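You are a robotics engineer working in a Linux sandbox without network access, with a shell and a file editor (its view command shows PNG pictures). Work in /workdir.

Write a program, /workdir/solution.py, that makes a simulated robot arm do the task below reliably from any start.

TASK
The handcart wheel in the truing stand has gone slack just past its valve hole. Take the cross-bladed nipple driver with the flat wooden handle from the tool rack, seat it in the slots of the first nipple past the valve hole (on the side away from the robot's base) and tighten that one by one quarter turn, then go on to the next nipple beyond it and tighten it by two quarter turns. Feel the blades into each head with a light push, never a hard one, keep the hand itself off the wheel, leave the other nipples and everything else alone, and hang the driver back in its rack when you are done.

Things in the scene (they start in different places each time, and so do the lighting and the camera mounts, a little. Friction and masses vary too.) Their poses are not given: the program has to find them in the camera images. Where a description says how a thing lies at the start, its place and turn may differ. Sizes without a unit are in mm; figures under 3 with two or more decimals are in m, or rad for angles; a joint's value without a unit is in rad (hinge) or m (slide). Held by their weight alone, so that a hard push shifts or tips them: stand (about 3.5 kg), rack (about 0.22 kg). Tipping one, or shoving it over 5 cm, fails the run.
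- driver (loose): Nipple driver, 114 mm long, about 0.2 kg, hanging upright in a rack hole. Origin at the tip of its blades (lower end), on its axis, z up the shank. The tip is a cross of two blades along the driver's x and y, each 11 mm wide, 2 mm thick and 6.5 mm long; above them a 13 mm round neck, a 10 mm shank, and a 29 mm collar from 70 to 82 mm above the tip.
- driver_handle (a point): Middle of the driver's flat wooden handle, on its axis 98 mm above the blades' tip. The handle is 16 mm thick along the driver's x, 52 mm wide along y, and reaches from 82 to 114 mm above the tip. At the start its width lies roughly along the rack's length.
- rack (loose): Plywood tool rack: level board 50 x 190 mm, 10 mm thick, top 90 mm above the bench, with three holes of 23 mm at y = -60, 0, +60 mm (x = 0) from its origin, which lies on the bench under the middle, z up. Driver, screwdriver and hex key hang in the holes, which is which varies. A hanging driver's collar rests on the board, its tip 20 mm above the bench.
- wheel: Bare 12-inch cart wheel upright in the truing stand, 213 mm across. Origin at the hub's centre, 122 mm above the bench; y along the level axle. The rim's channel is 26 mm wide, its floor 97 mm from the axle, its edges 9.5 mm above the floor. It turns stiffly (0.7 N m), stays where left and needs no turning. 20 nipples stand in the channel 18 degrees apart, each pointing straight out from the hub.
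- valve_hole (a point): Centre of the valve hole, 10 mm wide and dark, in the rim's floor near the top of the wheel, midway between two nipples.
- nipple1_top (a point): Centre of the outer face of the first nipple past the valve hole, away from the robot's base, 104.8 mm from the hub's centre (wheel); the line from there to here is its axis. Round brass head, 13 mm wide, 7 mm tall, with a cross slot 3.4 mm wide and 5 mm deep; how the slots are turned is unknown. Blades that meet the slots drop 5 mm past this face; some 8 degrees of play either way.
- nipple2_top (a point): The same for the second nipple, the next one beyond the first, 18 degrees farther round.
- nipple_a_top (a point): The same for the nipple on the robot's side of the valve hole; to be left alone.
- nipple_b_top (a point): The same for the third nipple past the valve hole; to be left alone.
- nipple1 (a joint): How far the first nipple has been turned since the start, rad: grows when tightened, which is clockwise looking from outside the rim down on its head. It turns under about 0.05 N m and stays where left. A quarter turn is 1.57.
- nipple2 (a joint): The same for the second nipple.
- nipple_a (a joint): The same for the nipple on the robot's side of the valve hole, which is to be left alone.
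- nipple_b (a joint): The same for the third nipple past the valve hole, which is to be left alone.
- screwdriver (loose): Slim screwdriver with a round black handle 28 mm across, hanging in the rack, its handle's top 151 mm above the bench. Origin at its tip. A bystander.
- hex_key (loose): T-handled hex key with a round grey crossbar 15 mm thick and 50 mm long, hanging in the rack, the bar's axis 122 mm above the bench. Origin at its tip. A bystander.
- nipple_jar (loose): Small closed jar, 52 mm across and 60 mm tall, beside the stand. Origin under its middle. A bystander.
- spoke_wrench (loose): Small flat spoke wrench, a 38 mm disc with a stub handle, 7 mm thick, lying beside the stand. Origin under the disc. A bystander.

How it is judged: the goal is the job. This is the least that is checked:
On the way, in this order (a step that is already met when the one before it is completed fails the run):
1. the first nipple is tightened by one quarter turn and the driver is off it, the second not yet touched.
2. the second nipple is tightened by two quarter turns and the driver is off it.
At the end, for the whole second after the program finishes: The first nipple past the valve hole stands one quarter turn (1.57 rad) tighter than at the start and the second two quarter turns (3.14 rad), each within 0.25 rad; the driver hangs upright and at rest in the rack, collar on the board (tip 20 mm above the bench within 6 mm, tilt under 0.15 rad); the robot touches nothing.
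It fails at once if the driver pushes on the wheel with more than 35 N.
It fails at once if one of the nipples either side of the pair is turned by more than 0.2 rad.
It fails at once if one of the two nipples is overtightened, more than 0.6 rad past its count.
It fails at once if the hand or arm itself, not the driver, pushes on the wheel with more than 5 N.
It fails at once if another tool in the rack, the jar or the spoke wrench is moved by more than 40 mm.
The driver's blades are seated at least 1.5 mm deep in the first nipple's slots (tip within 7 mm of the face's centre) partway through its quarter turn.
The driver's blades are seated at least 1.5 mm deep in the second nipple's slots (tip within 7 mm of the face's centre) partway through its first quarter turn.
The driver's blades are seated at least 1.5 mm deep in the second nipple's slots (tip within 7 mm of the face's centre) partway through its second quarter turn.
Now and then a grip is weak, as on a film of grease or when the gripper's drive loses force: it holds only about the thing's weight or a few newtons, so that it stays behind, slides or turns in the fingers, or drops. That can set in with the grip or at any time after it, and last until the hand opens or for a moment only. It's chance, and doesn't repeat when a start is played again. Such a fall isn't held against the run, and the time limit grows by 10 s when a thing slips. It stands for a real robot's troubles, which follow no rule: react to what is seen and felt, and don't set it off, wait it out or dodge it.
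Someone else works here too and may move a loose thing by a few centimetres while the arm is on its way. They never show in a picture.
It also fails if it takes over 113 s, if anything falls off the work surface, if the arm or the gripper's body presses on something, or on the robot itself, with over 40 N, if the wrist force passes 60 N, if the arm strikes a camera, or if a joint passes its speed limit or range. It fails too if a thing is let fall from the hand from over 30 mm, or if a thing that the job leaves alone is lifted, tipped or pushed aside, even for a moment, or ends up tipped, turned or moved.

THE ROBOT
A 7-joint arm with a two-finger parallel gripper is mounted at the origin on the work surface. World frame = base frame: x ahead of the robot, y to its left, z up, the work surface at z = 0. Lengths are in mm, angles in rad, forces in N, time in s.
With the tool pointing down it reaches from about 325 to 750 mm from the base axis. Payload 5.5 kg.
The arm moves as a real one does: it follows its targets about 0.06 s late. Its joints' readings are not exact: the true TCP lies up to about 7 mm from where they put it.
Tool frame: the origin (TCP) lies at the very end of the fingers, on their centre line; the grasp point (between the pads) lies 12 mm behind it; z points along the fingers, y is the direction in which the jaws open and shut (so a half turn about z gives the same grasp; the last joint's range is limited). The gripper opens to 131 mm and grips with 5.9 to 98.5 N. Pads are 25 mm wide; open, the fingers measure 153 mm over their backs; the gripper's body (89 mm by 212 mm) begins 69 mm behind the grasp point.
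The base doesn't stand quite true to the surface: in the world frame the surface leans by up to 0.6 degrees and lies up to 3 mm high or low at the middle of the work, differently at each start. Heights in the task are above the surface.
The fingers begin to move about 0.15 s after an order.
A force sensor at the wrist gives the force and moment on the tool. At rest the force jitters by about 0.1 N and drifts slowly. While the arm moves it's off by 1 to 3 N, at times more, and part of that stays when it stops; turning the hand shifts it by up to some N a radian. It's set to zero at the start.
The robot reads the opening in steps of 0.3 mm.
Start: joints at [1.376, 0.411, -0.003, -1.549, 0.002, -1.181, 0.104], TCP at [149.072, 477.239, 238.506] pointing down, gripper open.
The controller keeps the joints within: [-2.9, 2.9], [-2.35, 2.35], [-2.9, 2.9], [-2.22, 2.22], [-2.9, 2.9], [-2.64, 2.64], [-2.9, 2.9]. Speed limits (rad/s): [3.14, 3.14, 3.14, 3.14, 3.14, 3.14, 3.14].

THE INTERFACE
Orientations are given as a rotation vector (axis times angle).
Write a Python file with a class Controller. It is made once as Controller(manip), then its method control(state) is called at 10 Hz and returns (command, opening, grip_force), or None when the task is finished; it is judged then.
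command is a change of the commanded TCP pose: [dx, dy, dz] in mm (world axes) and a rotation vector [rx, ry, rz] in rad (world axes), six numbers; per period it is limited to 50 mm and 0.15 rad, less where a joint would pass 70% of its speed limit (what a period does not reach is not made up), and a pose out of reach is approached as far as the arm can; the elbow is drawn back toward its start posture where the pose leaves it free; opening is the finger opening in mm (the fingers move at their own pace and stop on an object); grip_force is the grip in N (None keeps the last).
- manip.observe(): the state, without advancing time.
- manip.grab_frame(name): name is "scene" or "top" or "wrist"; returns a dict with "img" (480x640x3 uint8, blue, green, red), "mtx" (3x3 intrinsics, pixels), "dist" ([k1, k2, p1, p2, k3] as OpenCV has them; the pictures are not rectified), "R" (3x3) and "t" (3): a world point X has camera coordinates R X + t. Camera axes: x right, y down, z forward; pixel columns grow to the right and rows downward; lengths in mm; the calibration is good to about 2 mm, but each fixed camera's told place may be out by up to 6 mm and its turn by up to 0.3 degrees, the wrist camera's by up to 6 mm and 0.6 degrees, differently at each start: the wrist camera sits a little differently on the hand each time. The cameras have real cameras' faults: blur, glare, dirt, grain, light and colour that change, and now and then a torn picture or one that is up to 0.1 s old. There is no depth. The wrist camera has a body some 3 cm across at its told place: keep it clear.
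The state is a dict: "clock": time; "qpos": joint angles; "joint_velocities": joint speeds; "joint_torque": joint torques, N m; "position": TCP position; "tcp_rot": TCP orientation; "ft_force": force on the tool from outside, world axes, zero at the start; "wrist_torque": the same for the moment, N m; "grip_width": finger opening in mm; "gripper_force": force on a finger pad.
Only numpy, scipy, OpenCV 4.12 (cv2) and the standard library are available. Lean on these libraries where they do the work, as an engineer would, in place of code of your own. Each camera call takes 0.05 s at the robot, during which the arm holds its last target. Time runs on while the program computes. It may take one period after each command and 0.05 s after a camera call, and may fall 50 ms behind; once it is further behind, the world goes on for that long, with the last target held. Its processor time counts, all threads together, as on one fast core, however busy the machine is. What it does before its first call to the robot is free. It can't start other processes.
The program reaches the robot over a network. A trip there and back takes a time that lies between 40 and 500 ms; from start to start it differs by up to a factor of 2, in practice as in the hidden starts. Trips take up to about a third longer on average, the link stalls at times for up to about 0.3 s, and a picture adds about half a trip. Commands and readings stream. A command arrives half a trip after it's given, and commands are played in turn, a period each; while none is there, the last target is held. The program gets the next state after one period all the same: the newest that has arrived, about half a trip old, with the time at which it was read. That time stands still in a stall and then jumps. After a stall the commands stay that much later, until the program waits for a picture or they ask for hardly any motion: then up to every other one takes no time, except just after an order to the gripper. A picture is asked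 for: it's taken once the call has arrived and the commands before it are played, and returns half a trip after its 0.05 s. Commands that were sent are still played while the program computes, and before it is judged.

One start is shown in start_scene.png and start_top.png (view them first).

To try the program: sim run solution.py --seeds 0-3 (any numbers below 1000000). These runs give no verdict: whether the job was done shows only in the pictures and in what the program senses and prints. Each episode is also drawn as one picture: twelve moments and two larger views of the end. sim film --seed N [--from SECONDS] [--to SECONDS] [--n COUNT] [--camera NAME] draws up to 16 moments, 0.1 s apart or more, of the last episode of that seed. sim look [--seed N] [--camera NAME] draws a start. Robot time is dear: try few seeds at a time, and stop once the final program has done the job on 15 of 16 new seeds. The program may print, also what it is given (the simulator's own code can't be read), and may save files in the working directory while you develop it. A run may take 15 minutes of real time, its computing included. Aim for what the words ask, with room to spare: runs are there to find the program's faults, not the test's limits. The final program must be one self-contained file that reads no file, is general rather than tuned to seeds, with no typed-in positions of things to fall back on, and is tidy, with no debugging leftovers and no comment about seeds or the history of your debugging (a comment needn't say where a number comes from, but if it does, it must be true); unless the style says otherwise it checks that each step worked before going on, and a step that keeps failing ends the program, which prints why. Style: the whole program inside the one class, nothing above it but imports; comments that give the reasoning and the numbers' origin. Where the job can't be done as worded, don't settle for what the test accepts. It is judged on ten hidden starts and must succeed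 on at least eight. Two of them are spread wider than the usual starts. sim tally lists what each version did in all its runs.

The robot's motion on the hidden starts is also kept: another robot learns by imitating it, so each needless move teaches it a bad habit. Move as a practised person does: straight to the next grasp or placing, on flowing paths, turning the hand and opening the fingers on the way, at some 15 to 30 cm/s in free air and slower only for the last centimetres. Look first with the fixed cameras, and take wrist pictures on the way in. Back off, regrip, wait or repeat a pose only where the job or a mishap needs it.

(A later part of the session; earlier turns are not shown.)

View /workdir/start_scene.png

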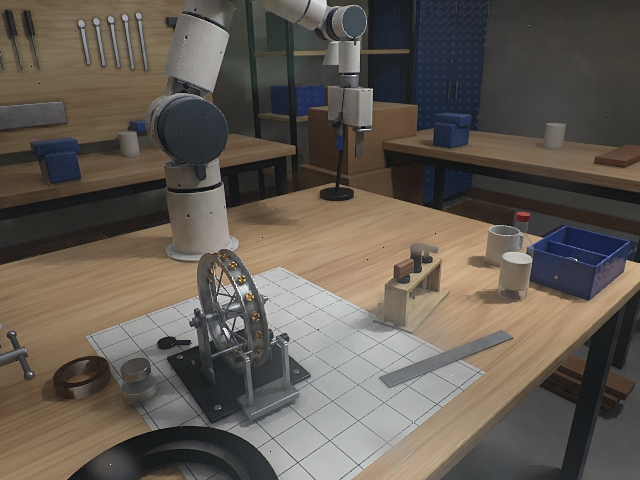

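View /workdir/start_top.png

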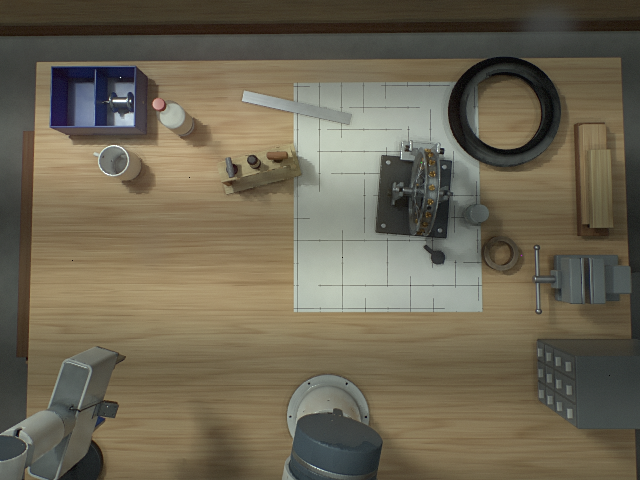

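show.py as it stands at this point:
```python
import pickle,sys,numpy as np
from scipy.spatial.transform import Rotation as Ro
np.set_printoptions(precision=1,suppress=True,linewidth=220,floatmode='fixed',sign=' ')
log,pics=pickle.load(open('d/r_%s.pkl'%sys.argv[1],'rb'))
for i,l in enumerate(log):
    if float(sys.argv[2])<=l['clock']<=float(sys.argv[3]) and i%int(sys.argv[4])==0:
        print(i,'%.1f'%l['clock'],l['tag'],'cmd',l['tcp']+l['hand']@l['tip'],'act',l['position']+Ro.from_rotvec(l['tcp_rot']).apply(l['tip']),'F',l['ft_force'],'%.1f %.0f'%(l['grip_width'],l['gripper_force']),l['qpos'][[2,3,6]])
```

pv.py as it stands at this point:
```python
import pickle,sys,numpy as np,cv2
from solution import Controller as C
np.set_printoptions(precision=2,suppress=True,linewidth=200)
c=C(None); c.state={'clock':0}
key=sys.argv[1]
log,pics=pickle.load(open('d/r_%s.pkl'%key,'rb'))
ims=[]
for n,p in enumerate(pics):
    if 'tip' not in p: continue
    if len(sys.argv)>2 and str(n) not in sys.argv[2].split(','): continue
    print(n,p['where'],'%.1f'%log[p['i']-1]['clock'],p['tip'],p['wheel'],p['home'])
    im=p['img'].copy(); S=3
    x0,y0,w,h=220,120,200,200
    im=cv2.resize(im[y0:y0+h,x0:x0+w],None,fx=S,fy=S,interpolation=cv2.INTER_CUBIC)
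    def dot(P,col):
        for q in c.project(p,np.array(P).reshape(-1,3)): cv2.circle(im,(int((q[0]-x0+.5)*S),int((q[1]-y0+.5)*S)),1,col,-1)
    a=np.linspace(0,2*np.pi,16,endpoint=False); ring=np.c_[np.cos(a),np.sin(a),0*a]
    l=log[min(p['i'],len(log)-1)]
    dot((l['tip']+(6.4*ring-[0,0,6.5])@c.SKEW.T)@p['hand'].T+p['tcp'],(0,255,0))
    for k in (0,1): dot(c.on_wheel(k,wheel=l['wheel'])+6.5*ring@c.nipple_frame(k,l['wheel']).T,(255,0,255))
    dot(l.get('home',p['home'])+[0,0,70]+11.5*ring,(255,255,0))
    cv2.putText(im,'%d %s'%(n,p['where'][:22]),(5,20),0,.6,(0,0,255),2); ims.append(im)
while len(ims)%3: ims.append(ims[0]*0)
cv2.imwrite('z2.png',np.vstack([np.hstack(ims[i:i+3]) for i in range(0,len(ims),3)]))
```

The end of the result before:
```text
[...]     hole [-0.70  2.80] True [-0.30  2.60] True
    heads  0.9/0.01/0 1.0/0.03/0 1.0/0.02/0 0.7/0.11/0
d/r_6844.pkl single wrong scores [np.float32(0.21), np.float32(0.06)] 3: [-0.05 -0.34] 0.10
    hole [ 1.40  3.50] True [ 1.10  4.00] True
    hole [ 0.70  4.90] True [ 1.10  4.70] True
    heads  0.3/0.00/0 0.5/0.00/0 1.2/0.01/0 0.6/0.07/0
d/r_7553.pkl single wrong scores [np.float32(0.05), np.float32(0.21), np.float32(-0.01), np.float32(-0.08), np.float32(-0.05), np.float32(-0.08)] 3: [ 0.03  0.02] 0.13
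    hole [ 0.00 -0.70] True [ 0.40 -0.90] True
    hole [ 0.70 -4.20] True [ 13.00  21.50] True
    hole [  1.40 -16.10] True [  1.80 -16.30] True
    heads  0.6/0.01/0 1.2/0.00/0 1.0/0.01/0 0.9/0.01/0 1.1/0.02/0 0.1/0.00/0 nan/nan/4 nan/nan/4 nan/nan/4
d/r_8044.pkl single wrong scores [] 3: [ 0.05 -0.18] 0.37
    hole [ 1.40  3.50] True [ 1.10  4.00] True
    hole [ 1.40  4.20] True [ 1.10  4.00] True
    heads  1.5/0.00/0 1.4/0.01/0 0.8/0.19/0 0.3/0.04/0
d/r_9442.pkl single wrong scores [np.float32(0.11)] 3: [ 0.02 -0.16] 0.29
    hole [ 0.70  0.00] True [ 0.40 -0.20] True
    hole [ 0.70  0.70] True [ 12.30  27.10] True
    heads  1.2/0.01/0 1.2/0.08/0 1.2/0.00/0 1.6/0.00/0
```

```bash
cd /workdir && sed -i "s/wheel=l\['wheel'\]/wheel=p['wheel']/; s/nipple_frame(k,l\['wheel'\])/nipple_frame(k,p['wheel'])/" pv.py; python3 pv.py 2805 7,8,11; cp z2.png z3.png; python3 pv.py 7553 12,13,14,15,16,17,18,19,20
```

View /workdir/z3.png

View /workdir/z2.png

```text
7 tighten/read_nipple/look/look/wait 22.3 [-4.86  0.17 88.55] [ 595.08 -176.57  123.84   -0.1    -0.17] [557.69 408.9   19.71]
8 tighten/sight_nipple/read_nipple/look/look/wait 24.9 [-4.86  0.17 88.55] [ 595.77 -178.54  123.84   -0.1    -0.17] [557.69 408.9   19.71]
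11 tighten/read_nipple/look/look/wait 47.5 [-4.86  0.17 88.55] [ 598.11 -174.92  124.08   -0.1    -0.17] [557.69 408.9   19.71]
12 recover/hang_driver/look/look/wait 55.8 [-8.32  0.55 89.89] [453.64 -26.67 118.08  -0.56  -0.07] [419.33 314.26  17.39]
13 recover/hang_driver/set_down/let_go/look/look/wait 66.2 [-4.99 -0.22 89.89] [453.64 -26.67 118.08  -0.56  -0.07] [420.03 310.06  17.39]
14 take_driver/locate_driver/look/look/wait 67.3 [-4.  0. 90.] [453.64 -26.67 118.08  -0.56  -0.07] [420.03 310.06  17.39]
15 recover/set_down/let_go/look/look/wait 75.9 [-3.8  0.  90.2] [453.64 -26.67 118.08  -0.56  -0.07] [421.27 308.96  17.39]
16 take_driver/locate_driver/look/look/wait 77.1 [-4.  0. 90.] [453.64 -26.67 118.08  -0.56  -0.07] [421.27 308.96  17.39]
17 take_driver/look/look/wait 81.0 [-3.16  0.   91.06] [453.64 -26.67 118.08  -0.56  -0.07] [415.22 315.49  17.4 ]
18 look/look/wait 84.2 [-8.38 -1.03 91.06] [453.64 -26.67 118.08  -0.56  -0.07] [415.22 315.49  17.4 ]
19 tighten/sight_nipple/read_nipple/look/look/wait 85.8 [-8.38 -1.03 91.06] [452.45 -25.19 115.71  -0.56  -0.07] [415.22 315.49  17.4 ]
20 tighten/sight_nipple/read_nipple/look/look/wait 86.7 [-8.38 -1.03 91.06] [446.93 -27.36 115.71  -0.56  -0.07] [415.22 315.49  17.4 ]
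```

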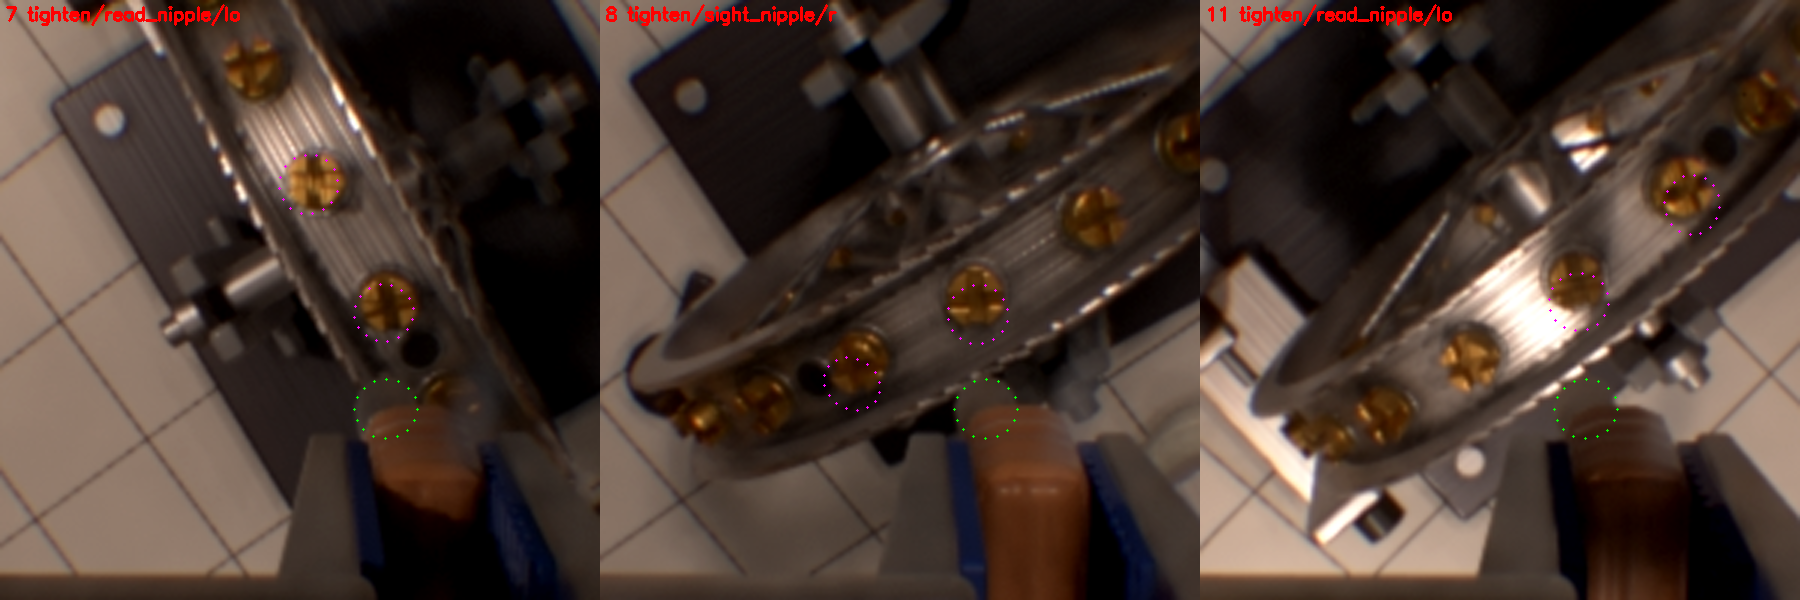

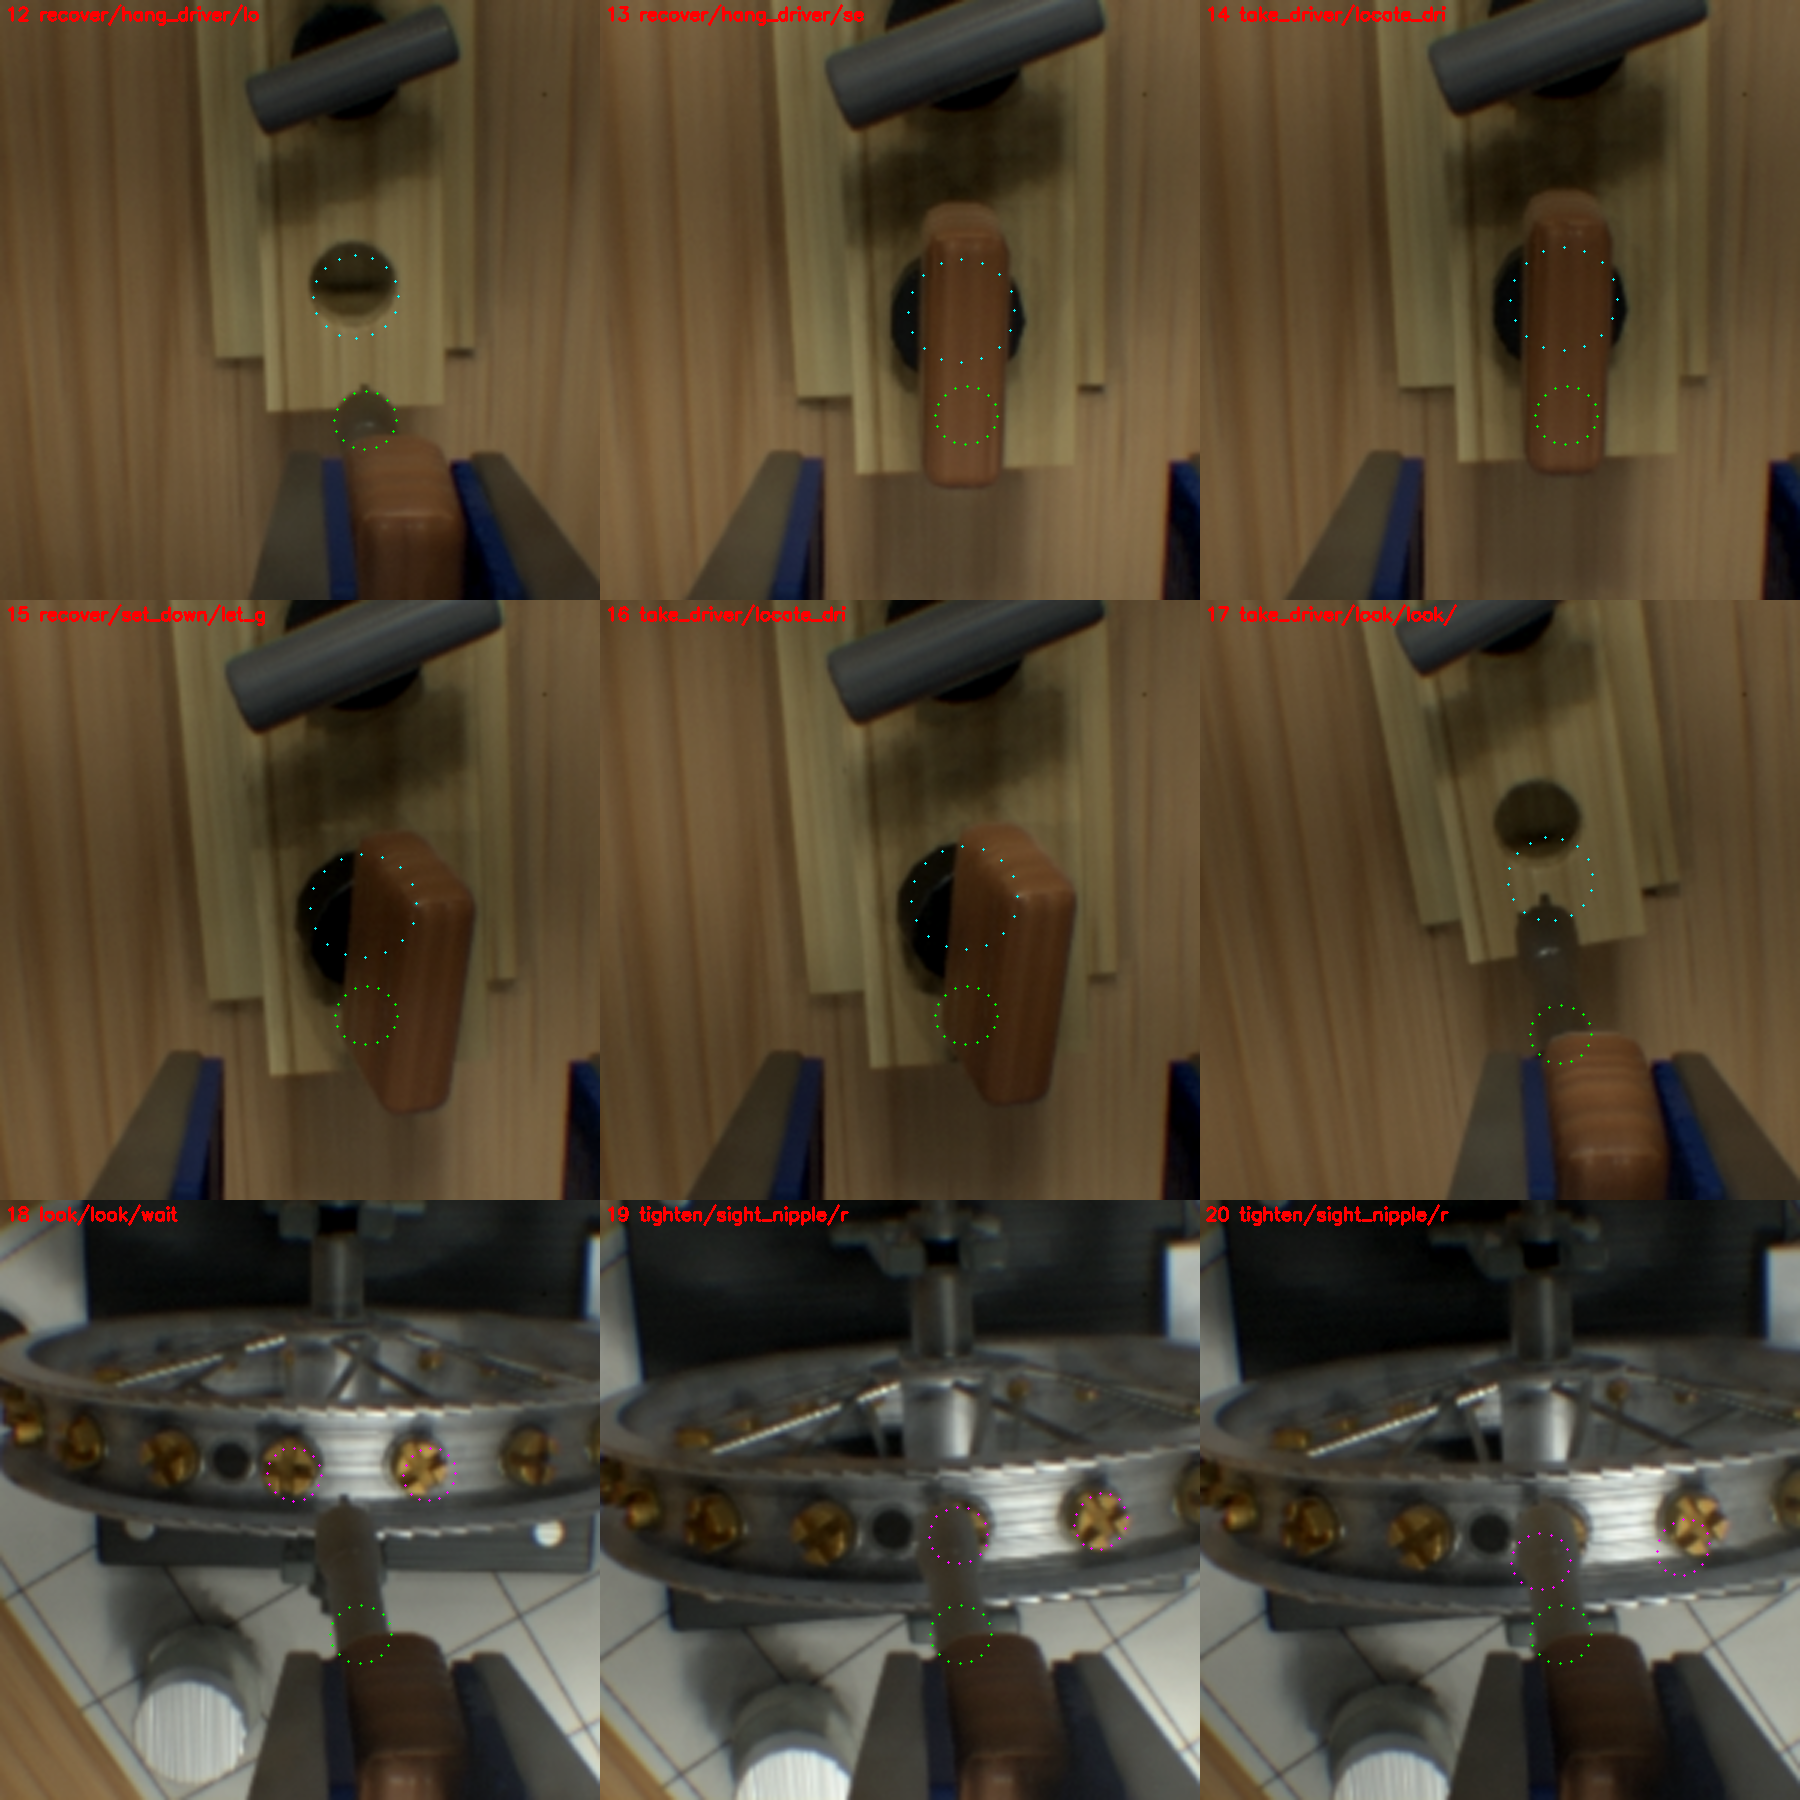

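```bash
cd /workdir && python3 show.py 7553 69 75.2 1 | cut -c1-150; sim film --seed 19 --from 69.5 --to 75.5 --n 16 --camera wrist
```

```text
623 69.0 take_driver/wait cmd [ 421.3  309.0   17.4] act [ 420.8  309.1   20.7] F [ 0.1 -0.1 -0.7] 50.1 0 [-0.0 -1.7  2.2]
624 69.1 take_driver/wait cmd [ 421.3  309.0   17.4] act [ 421.7  309.4   18.4] F [ 0.2 -0.1  0.2] 50.1 0 [-0.0 -1.7  2.2]
625 69.2 take_driver/wait cmd [ 421.3  309.0   17.4] act [ 421.6  309.1   17.6] F [ 0.1 -0.2 -0.1] 50.1 0 [-0.0 -1.7  2.2]
626 69.3 take_driver/wait cmd [ 421.3  309.0   17.4] act [ 421.7  309.1   17.6] F [ 0.2 -0.4 -0.0] 50.1 0 [-0.0 -1.7  2.2]
627 69.4 take_driver/wait cmd [ 421.3  309.0   17.4] act [ 421.7  309.1   17.6] F [-0.2 -0.5 -0.4] 50.1 0 [-0.0 -1.7  2.2]
628 69.5 take_driver/wait cmd [ 421.3  309.0   17.4] act [ 421.7  309.1   17.6] F [ 0.0 -0.4 -0.0] 35.6 0 [-0.0 -1.7  2.2]
629 69.6 take_driver/move cmd [ 421.3  308.8   18.8] act [ 421.6  308.9   17.4] F [-0.4 -0.4  0.0] 15.7 70 [-0.0 -1.7  2.2]
630 69.7 take_driver/move cmd [ 421.3  308.8   24.5] act [ 421.6  308.9   17.4] F [ 0.2  0.1  1.4] 15.7 70 [-0.0 -1.7  2.2]
631 69.8 take_driver/move cmd [ 421.3  308.8   35.5] act [ 421.6  308.9   17.4] F [ 0.1  0.1  1.7] 15.7 70 [-0.0 -1.7  2.2]
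632 69.9 take_driver/move cmd [ 421.3  308.8   51.7] act [ 421.5  308.8   17.3] F [-0.1 -0.3  0.9] 16.0 24 [-0.0 -1.7  2.2]
633 70.0 take_driver/move cmd [ 421.3  308.9   72.1] act [ 421.4  308.7   17.3] F [ 1.1  0.4 -0.6] 16.0 15 [-0.0 -1.7  2.2]
634 70.1 recover/wait cmd [ 421.3  308.9   72.1] act [ 415.9  305.0   18.5] F [-1.2 -1.0 -3.0] 16.0 14 [-0.0 -1.7  2.2]
635 70.2 recover/wait cmd [ 421.3  308.9   72.1] act [ 417.1  307.0   33.3] F [ 0.7 -0.7 -3.5] 15.7 70 [-0.0 -1.7  2.3]
636 70.3 recover/wait cmd [ 421.3  308.9   72.1] act [ 417.9  308.3   49.9] F [ 0.8  0.9 -1.9] 15.7 70 [-0.0 -1.7  2.3]
637 70.3 recover/wait cmd [ 421.3  308.9   72.1] act [ 417.8  308.2   54.6] F [ 0.6 -0.5 -2.6] 15.7 70 [-0.0 -1.7  2.3]
638 70.5 recover/wait cmd [ 421.3  308.9   72.1] act [ 420.8  309.4   72.6] F [-0.4 -0.8 -3.7] 15.7 70 [-0.0 -1.6  2.3]
639 70.6 recover/wait cmd [ 421.3  308.9   72.1] act [ 422.7  310.1   74.2] F [ 1.5  0.6  0.6] 15.7 70 [-0.0 -1.6  2.3]
640 70.7 recover/set_down/move cmd [ 421.3  308.9   70.2] act [ 421.6  308.7   72.9] F [-0.6 -0.7 -2.4] 15.7 70 [-0.0 -1.6  2.3]
641 70.8 recover/set_down/move cmd [ 421.3  308.9   64.0] act [ 422.2  309.2   73.5] F [-0.2  0.3 -1.9] 15.7 70 [-0.0 -1.6  2.3]
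642 70.9 recover/set_down/move cmd [ 421.3  308.9   53.5] act [ 422.4  308.9   73.3] F [ 1.0  0.2 -1.1] 15.7 70 [-0.0 -1.6  2.3]
643 71.0 recover/set_down/move cmd [ 421.3  308.9   47.3] act [ 422.0  308.5   72.7] F [-0.2 -0.4 -1.3] 16.0 12 [-0.0 -1.6  2.3]
644 71.1 recover/set_down/move cmd [ 421.3  308.9   45.4] act [ 422.1  308.4   70.9] F [ 0.5  0.1 -0.5] 16.0 12 [-0.0 -1.6  2.3]
645 71.2 recover/set_down/feel_down cmd [ 421.3  308.9   44.4] act [ 423.1  308.9   67.0] F [ 0.9 -0.2  0.1] 16.0 12 [-0.0 -1.7  2.3]
646 71.3 recover/set_down/feel_down cmd [ 421.2  309.1   43.4] act [ 422.0  307.4   52.7] F [-0.4 -0.3 -1.5] 16.0 12 [-0.0 -1.7  2.3]
647 71.4 recover/set_down/feel_down cmd [ 421.2  309.3   42.4] act [ 420.9  307.1   45.8] F [ 0.2 -0.3 -2.0] 16.0 12 [-0.0 -1.7  2.3]
648 71.5 recover/set_down/feel_down cmd [ 421.2  309.4   41.4] act [ 421.5  308.2   44.7] F [ 0.3  0.3 -1.3] 16.0 12 [-0.0 -1.7  2.3]
649 71.6 recover/set_down/feel_down cmd [ 421.1  309.4   40.4] act [ 421.8  308.9   44.5] F [ 0.1 -0.2 -1.7] 16.0 12 [-0.0 -1.7  2.3]
650 71.7 recover/set_down/feel_down cmd [ 421.1  309.4   39.4] act [ 421.9  308.9   44.2] F [ 0.1 -0.6 -1.6] 16.0 12 [-0.0 -1.7  2.3]
651 71.7 recover/set_down/feel_down cmd [ 421.1  309.4   39.4] act [ 421.9  308.9   44.2] F [ 0.1 -0.6 -1.6] 16.0 12 [-0.0 -1.7  2.3]
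652 71.9 recover/set_down/feel_down cmd [ 421.1  309.3   38.4] act [ 421.1  309.6   41.3] F [-0.1 -0.7 -2.3] 16.0 12 [-0.0 -1.7  2.3]
653 72.0 recover/set_down/feel_down cmd [ 421.1  309.3   37.4] act [ 421.2  309.5   41.3] F [ 0.3 -0.4 -1.5] 16.0 12 [-0.0 -1.7  2.3]
654 72.1 recover/set_down/feel_down cmd [ 421.1  309.2   36.4] act [ 421.4  309.7   41.1] F [ 0.2 -0.3 -1.5] 16.0 12 [-0.0 -1.7  2.3]
655 72.2 recover/set_down/feel_down cmd [ 421.1  309.1   35.4] act [ 421.4  309.6   40.2] F [-0.2 -0.9 -1.9] 16.0 12 [-0.0 -1.7  2.3]
656 72.3 recover/set_down/feel_down cmd [ 421.1  309.0   34.4] act [ 421.0  309.5   39.2] F [ 0.5 -0.9 -1.8] 16.0 12 [-0.0 -1.7  2.3]
657 72.4 recover/set_down/feel_down cmd [ 421.1  309.0   33.4] act [ 421.0  309.5   38.0] F [-0.2 -0.2 -2.1] 16.0 12 [-0.0 -1.7  2.3]
658 72.5 recover/set_down/feel_down cmd [ 421.2  308.9   32.4] act [ 421.0  309.5   36.8] F [ 0.2 -0.0 -1.6] 16.0 12 [-0.0 -1.7  2.3]
659 72.6 recover/set_down/feel_down cmd [ 421.2  308.8   31.4] act [ 421.0  309.4   36.0] F [ 0.5 -0.0 -1.9] 16.0 12 [-0.0 -1.7  2.3]
660 72.7 recover/set_down/feel_down cmd [ 421.3  308.8   30.4] act [ 420.8  309.6   34.8] F [ 0.3  0.2 -1.9] 16.0 12 [-0.0 -1.7  2.3]
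661 72.8 recover/set_down/feel_down cmd [ 421.3  308.7   29.4] act [ 420.9  309.5   33.8] F [-0.0 -0.2 -2.0] 16.0 12 [-0.0 -1.7  2.3]
662 72.9 recover/set_down/feel_down cmd [ 421.3  308.6   28.4] act [ 420.9  309.5   32.8] F [ 0.0 -0.1 -1.7] 16.0 12 [-0.0 -1.7  2.3]
663 73.0 recover/set_down/feel_down cmd [ 421.4  308.6   27.4] act [ 420.9  309.4   31.9] F [-0.2  0.0 -1.6] 16.0 12 [-0.0 -1.7  2.3]
664 73.1 recover/set_down/feel_down cmd [ 421.4  308.5   26.4] act [ 420.8  309.6   30.8] F [-0.3  0.0 -1.9] 16.0 12 [-0.0 -1.7  2.3]
665 73.2 recover/set_down/feel_down cmd [ 421.5  308.5   25.4] act [ 420.8  309.5   29.8] F [ 0.4 -0.5 -2.0] 16.0 12 [-0.0 -1.7  2.3]
666 73.3 recover/set_down/feel_down cmd [ 421.5  308.4   24.4] act [ 420.9  309.5   28.8] F [ 0.1 -0.5 -1.6] 16.0 12 [-0.0 -1.7  2.3]
667 73.4 recover/set_down/feel_down cmd [ 421.6  308.3   23.4] act [ 421.0  309.4   27.9] F [ 0.1 -0.6 -2.0] 16.0 12 [-0.0 -1.7  2.3]
668 73.5 recover/set_down/feel_down cmd [ 421.6  308.3   22.4] act [ 421.1  309.2   27.0] F [-0.1  0.3 -1.9] 16.0 12 [-0.0 -1.7  2.3]
669 73.6 recover/set_down/feel_down cmd [ 421.6  308.3   21.4] act [ 421.2  309.0   25.7] F [-0.2 -0.4 -2.1] 16.0 12 [-0.0 -1.7  2.3]
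670 73.7 recover/set_down/feel_down cmd [ 421.6  308.3   20.4] act [ 421.4  308.8   24.8] F [ 0.5 -0.5 -1.8] 16.0 12 [-0.0 -1.7  2.3]
671 73.8 recover/set_down/feel_down cmd [ 421.6  308.4   19.4] act [ 421.4  308.7   24.1] F [-0.1 -0.6 -1.5] 16.0 12 [-0.0 -1.7  2.3]
672 73.9 recover/set_down/feel_down cmd [ 421.6  308.4   18.4] act [ 421.4  308.7   22.8] F [-0.1 -0.2 -1.6] 16.0 12 [-0.0 -1.7  2.3]
673 74.0 recover/set_down/feel_down cmd [ 421.5  308.4   17.4] act [ 421.4  308.7   21.8] F [ 0.1 -0.1 -2.2] 16.0 12 [-0.0 -1.7  2.3]
674 74.1 recover/set_down/feel_down cmd [ 421.5  308.4   16.4] act [ 421.5  308.7   20.8] F [ 0.2 -0.2 -1.8] 16.0 12 [-0.0 -1.7  2.3]
675 74.2 recover/set_down/feel_down cmd [ 421.5  308.5   15.4] act [ 421.5  308.7   19.8] F [ 0.0 -0.2 -1.8] 16.0 12 [-0.0 -1.7  2.3]
676 74.3 recover/set_down/let_go/wait cmd [ 421.5  308.5   15.4] act [ 421.7  308.7   19.5] F [-2.1 -1.9  7.8] 16.0 12 [-0.0 -1.7  2.3]
677 74.4 recover/set_down/let_go/wait cmd [ 421.5  308.5   15.4] act [ 421.9  308.6   19.2] F [-4.1 -3.6 16.6] 16.0 12 [-0.0 -1.7  2.3]
678 74.5 recover/set_down/let_go/wait cmd [ 421.5  308.5   15.4] act [ 421.9  308.3   18.7] F [-5.6 -5.4 23.8] 16.0 12 [-0.0 -1.7  2.2]
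679 74.6 recover/set_down/let_go/wait cmd [ 421.5  308.5   15.4] act [ 422.0  308.4   17.8] F [-5.9 -4.5 24.5] 16.0 12 [-0.0 -1.7  2.2]
680 74.7 recover/set_down/let_go/wait cmd [ 421.5  308.5   15.4] act [ 422.0  308.5   17.2] F [-6.2 -3.9 24.5] 16.0 12 [-0.0 -1.7  2.2]
681 74.8 recover/set_down/let_go/wait cmd [ 421.5  308.5   15.4] act [ 422.2  309.3   16.3] F [-0.6 -1.2 -0.1] 19.9 0 [-0.0 -1.7  2.2]
682 74.9 recover/set_down/let_go/move cmd [ 421.5  308.5   16.7] act [ 421.9  309.1   15.5] F [ 0.7 -0.2  0.4] 41.2 0 [-0.0 -1.7  2.2]
683 75.0 recover/set_down/let_go/move cmd [ 421.5  308.5   21.1] act [ 421.5  309.1   15.2] F [-0.0 -0.2 -0.0] 49.0 0 [-0.0 -1.7  2.2]
684 75.1 recover/set_down/let_go/move cmd [ 421.5  308.9   29.7] act [ 421.5  308.9   15.2] F [ 0.2 -0.5 -0.2] 49.8 0 [-0.0 -1.7  2.2]
685 75.2 recover/set_down/let_go/move cmd [ 421.6  310.0   42.3] act [ 421.6  309.0   15.3] F [ 0.2 -0.3 -0.2] 49.8 0 [-0.0 -1.7  2.2]
picture: /workdir/pics/part_3_19.png
```

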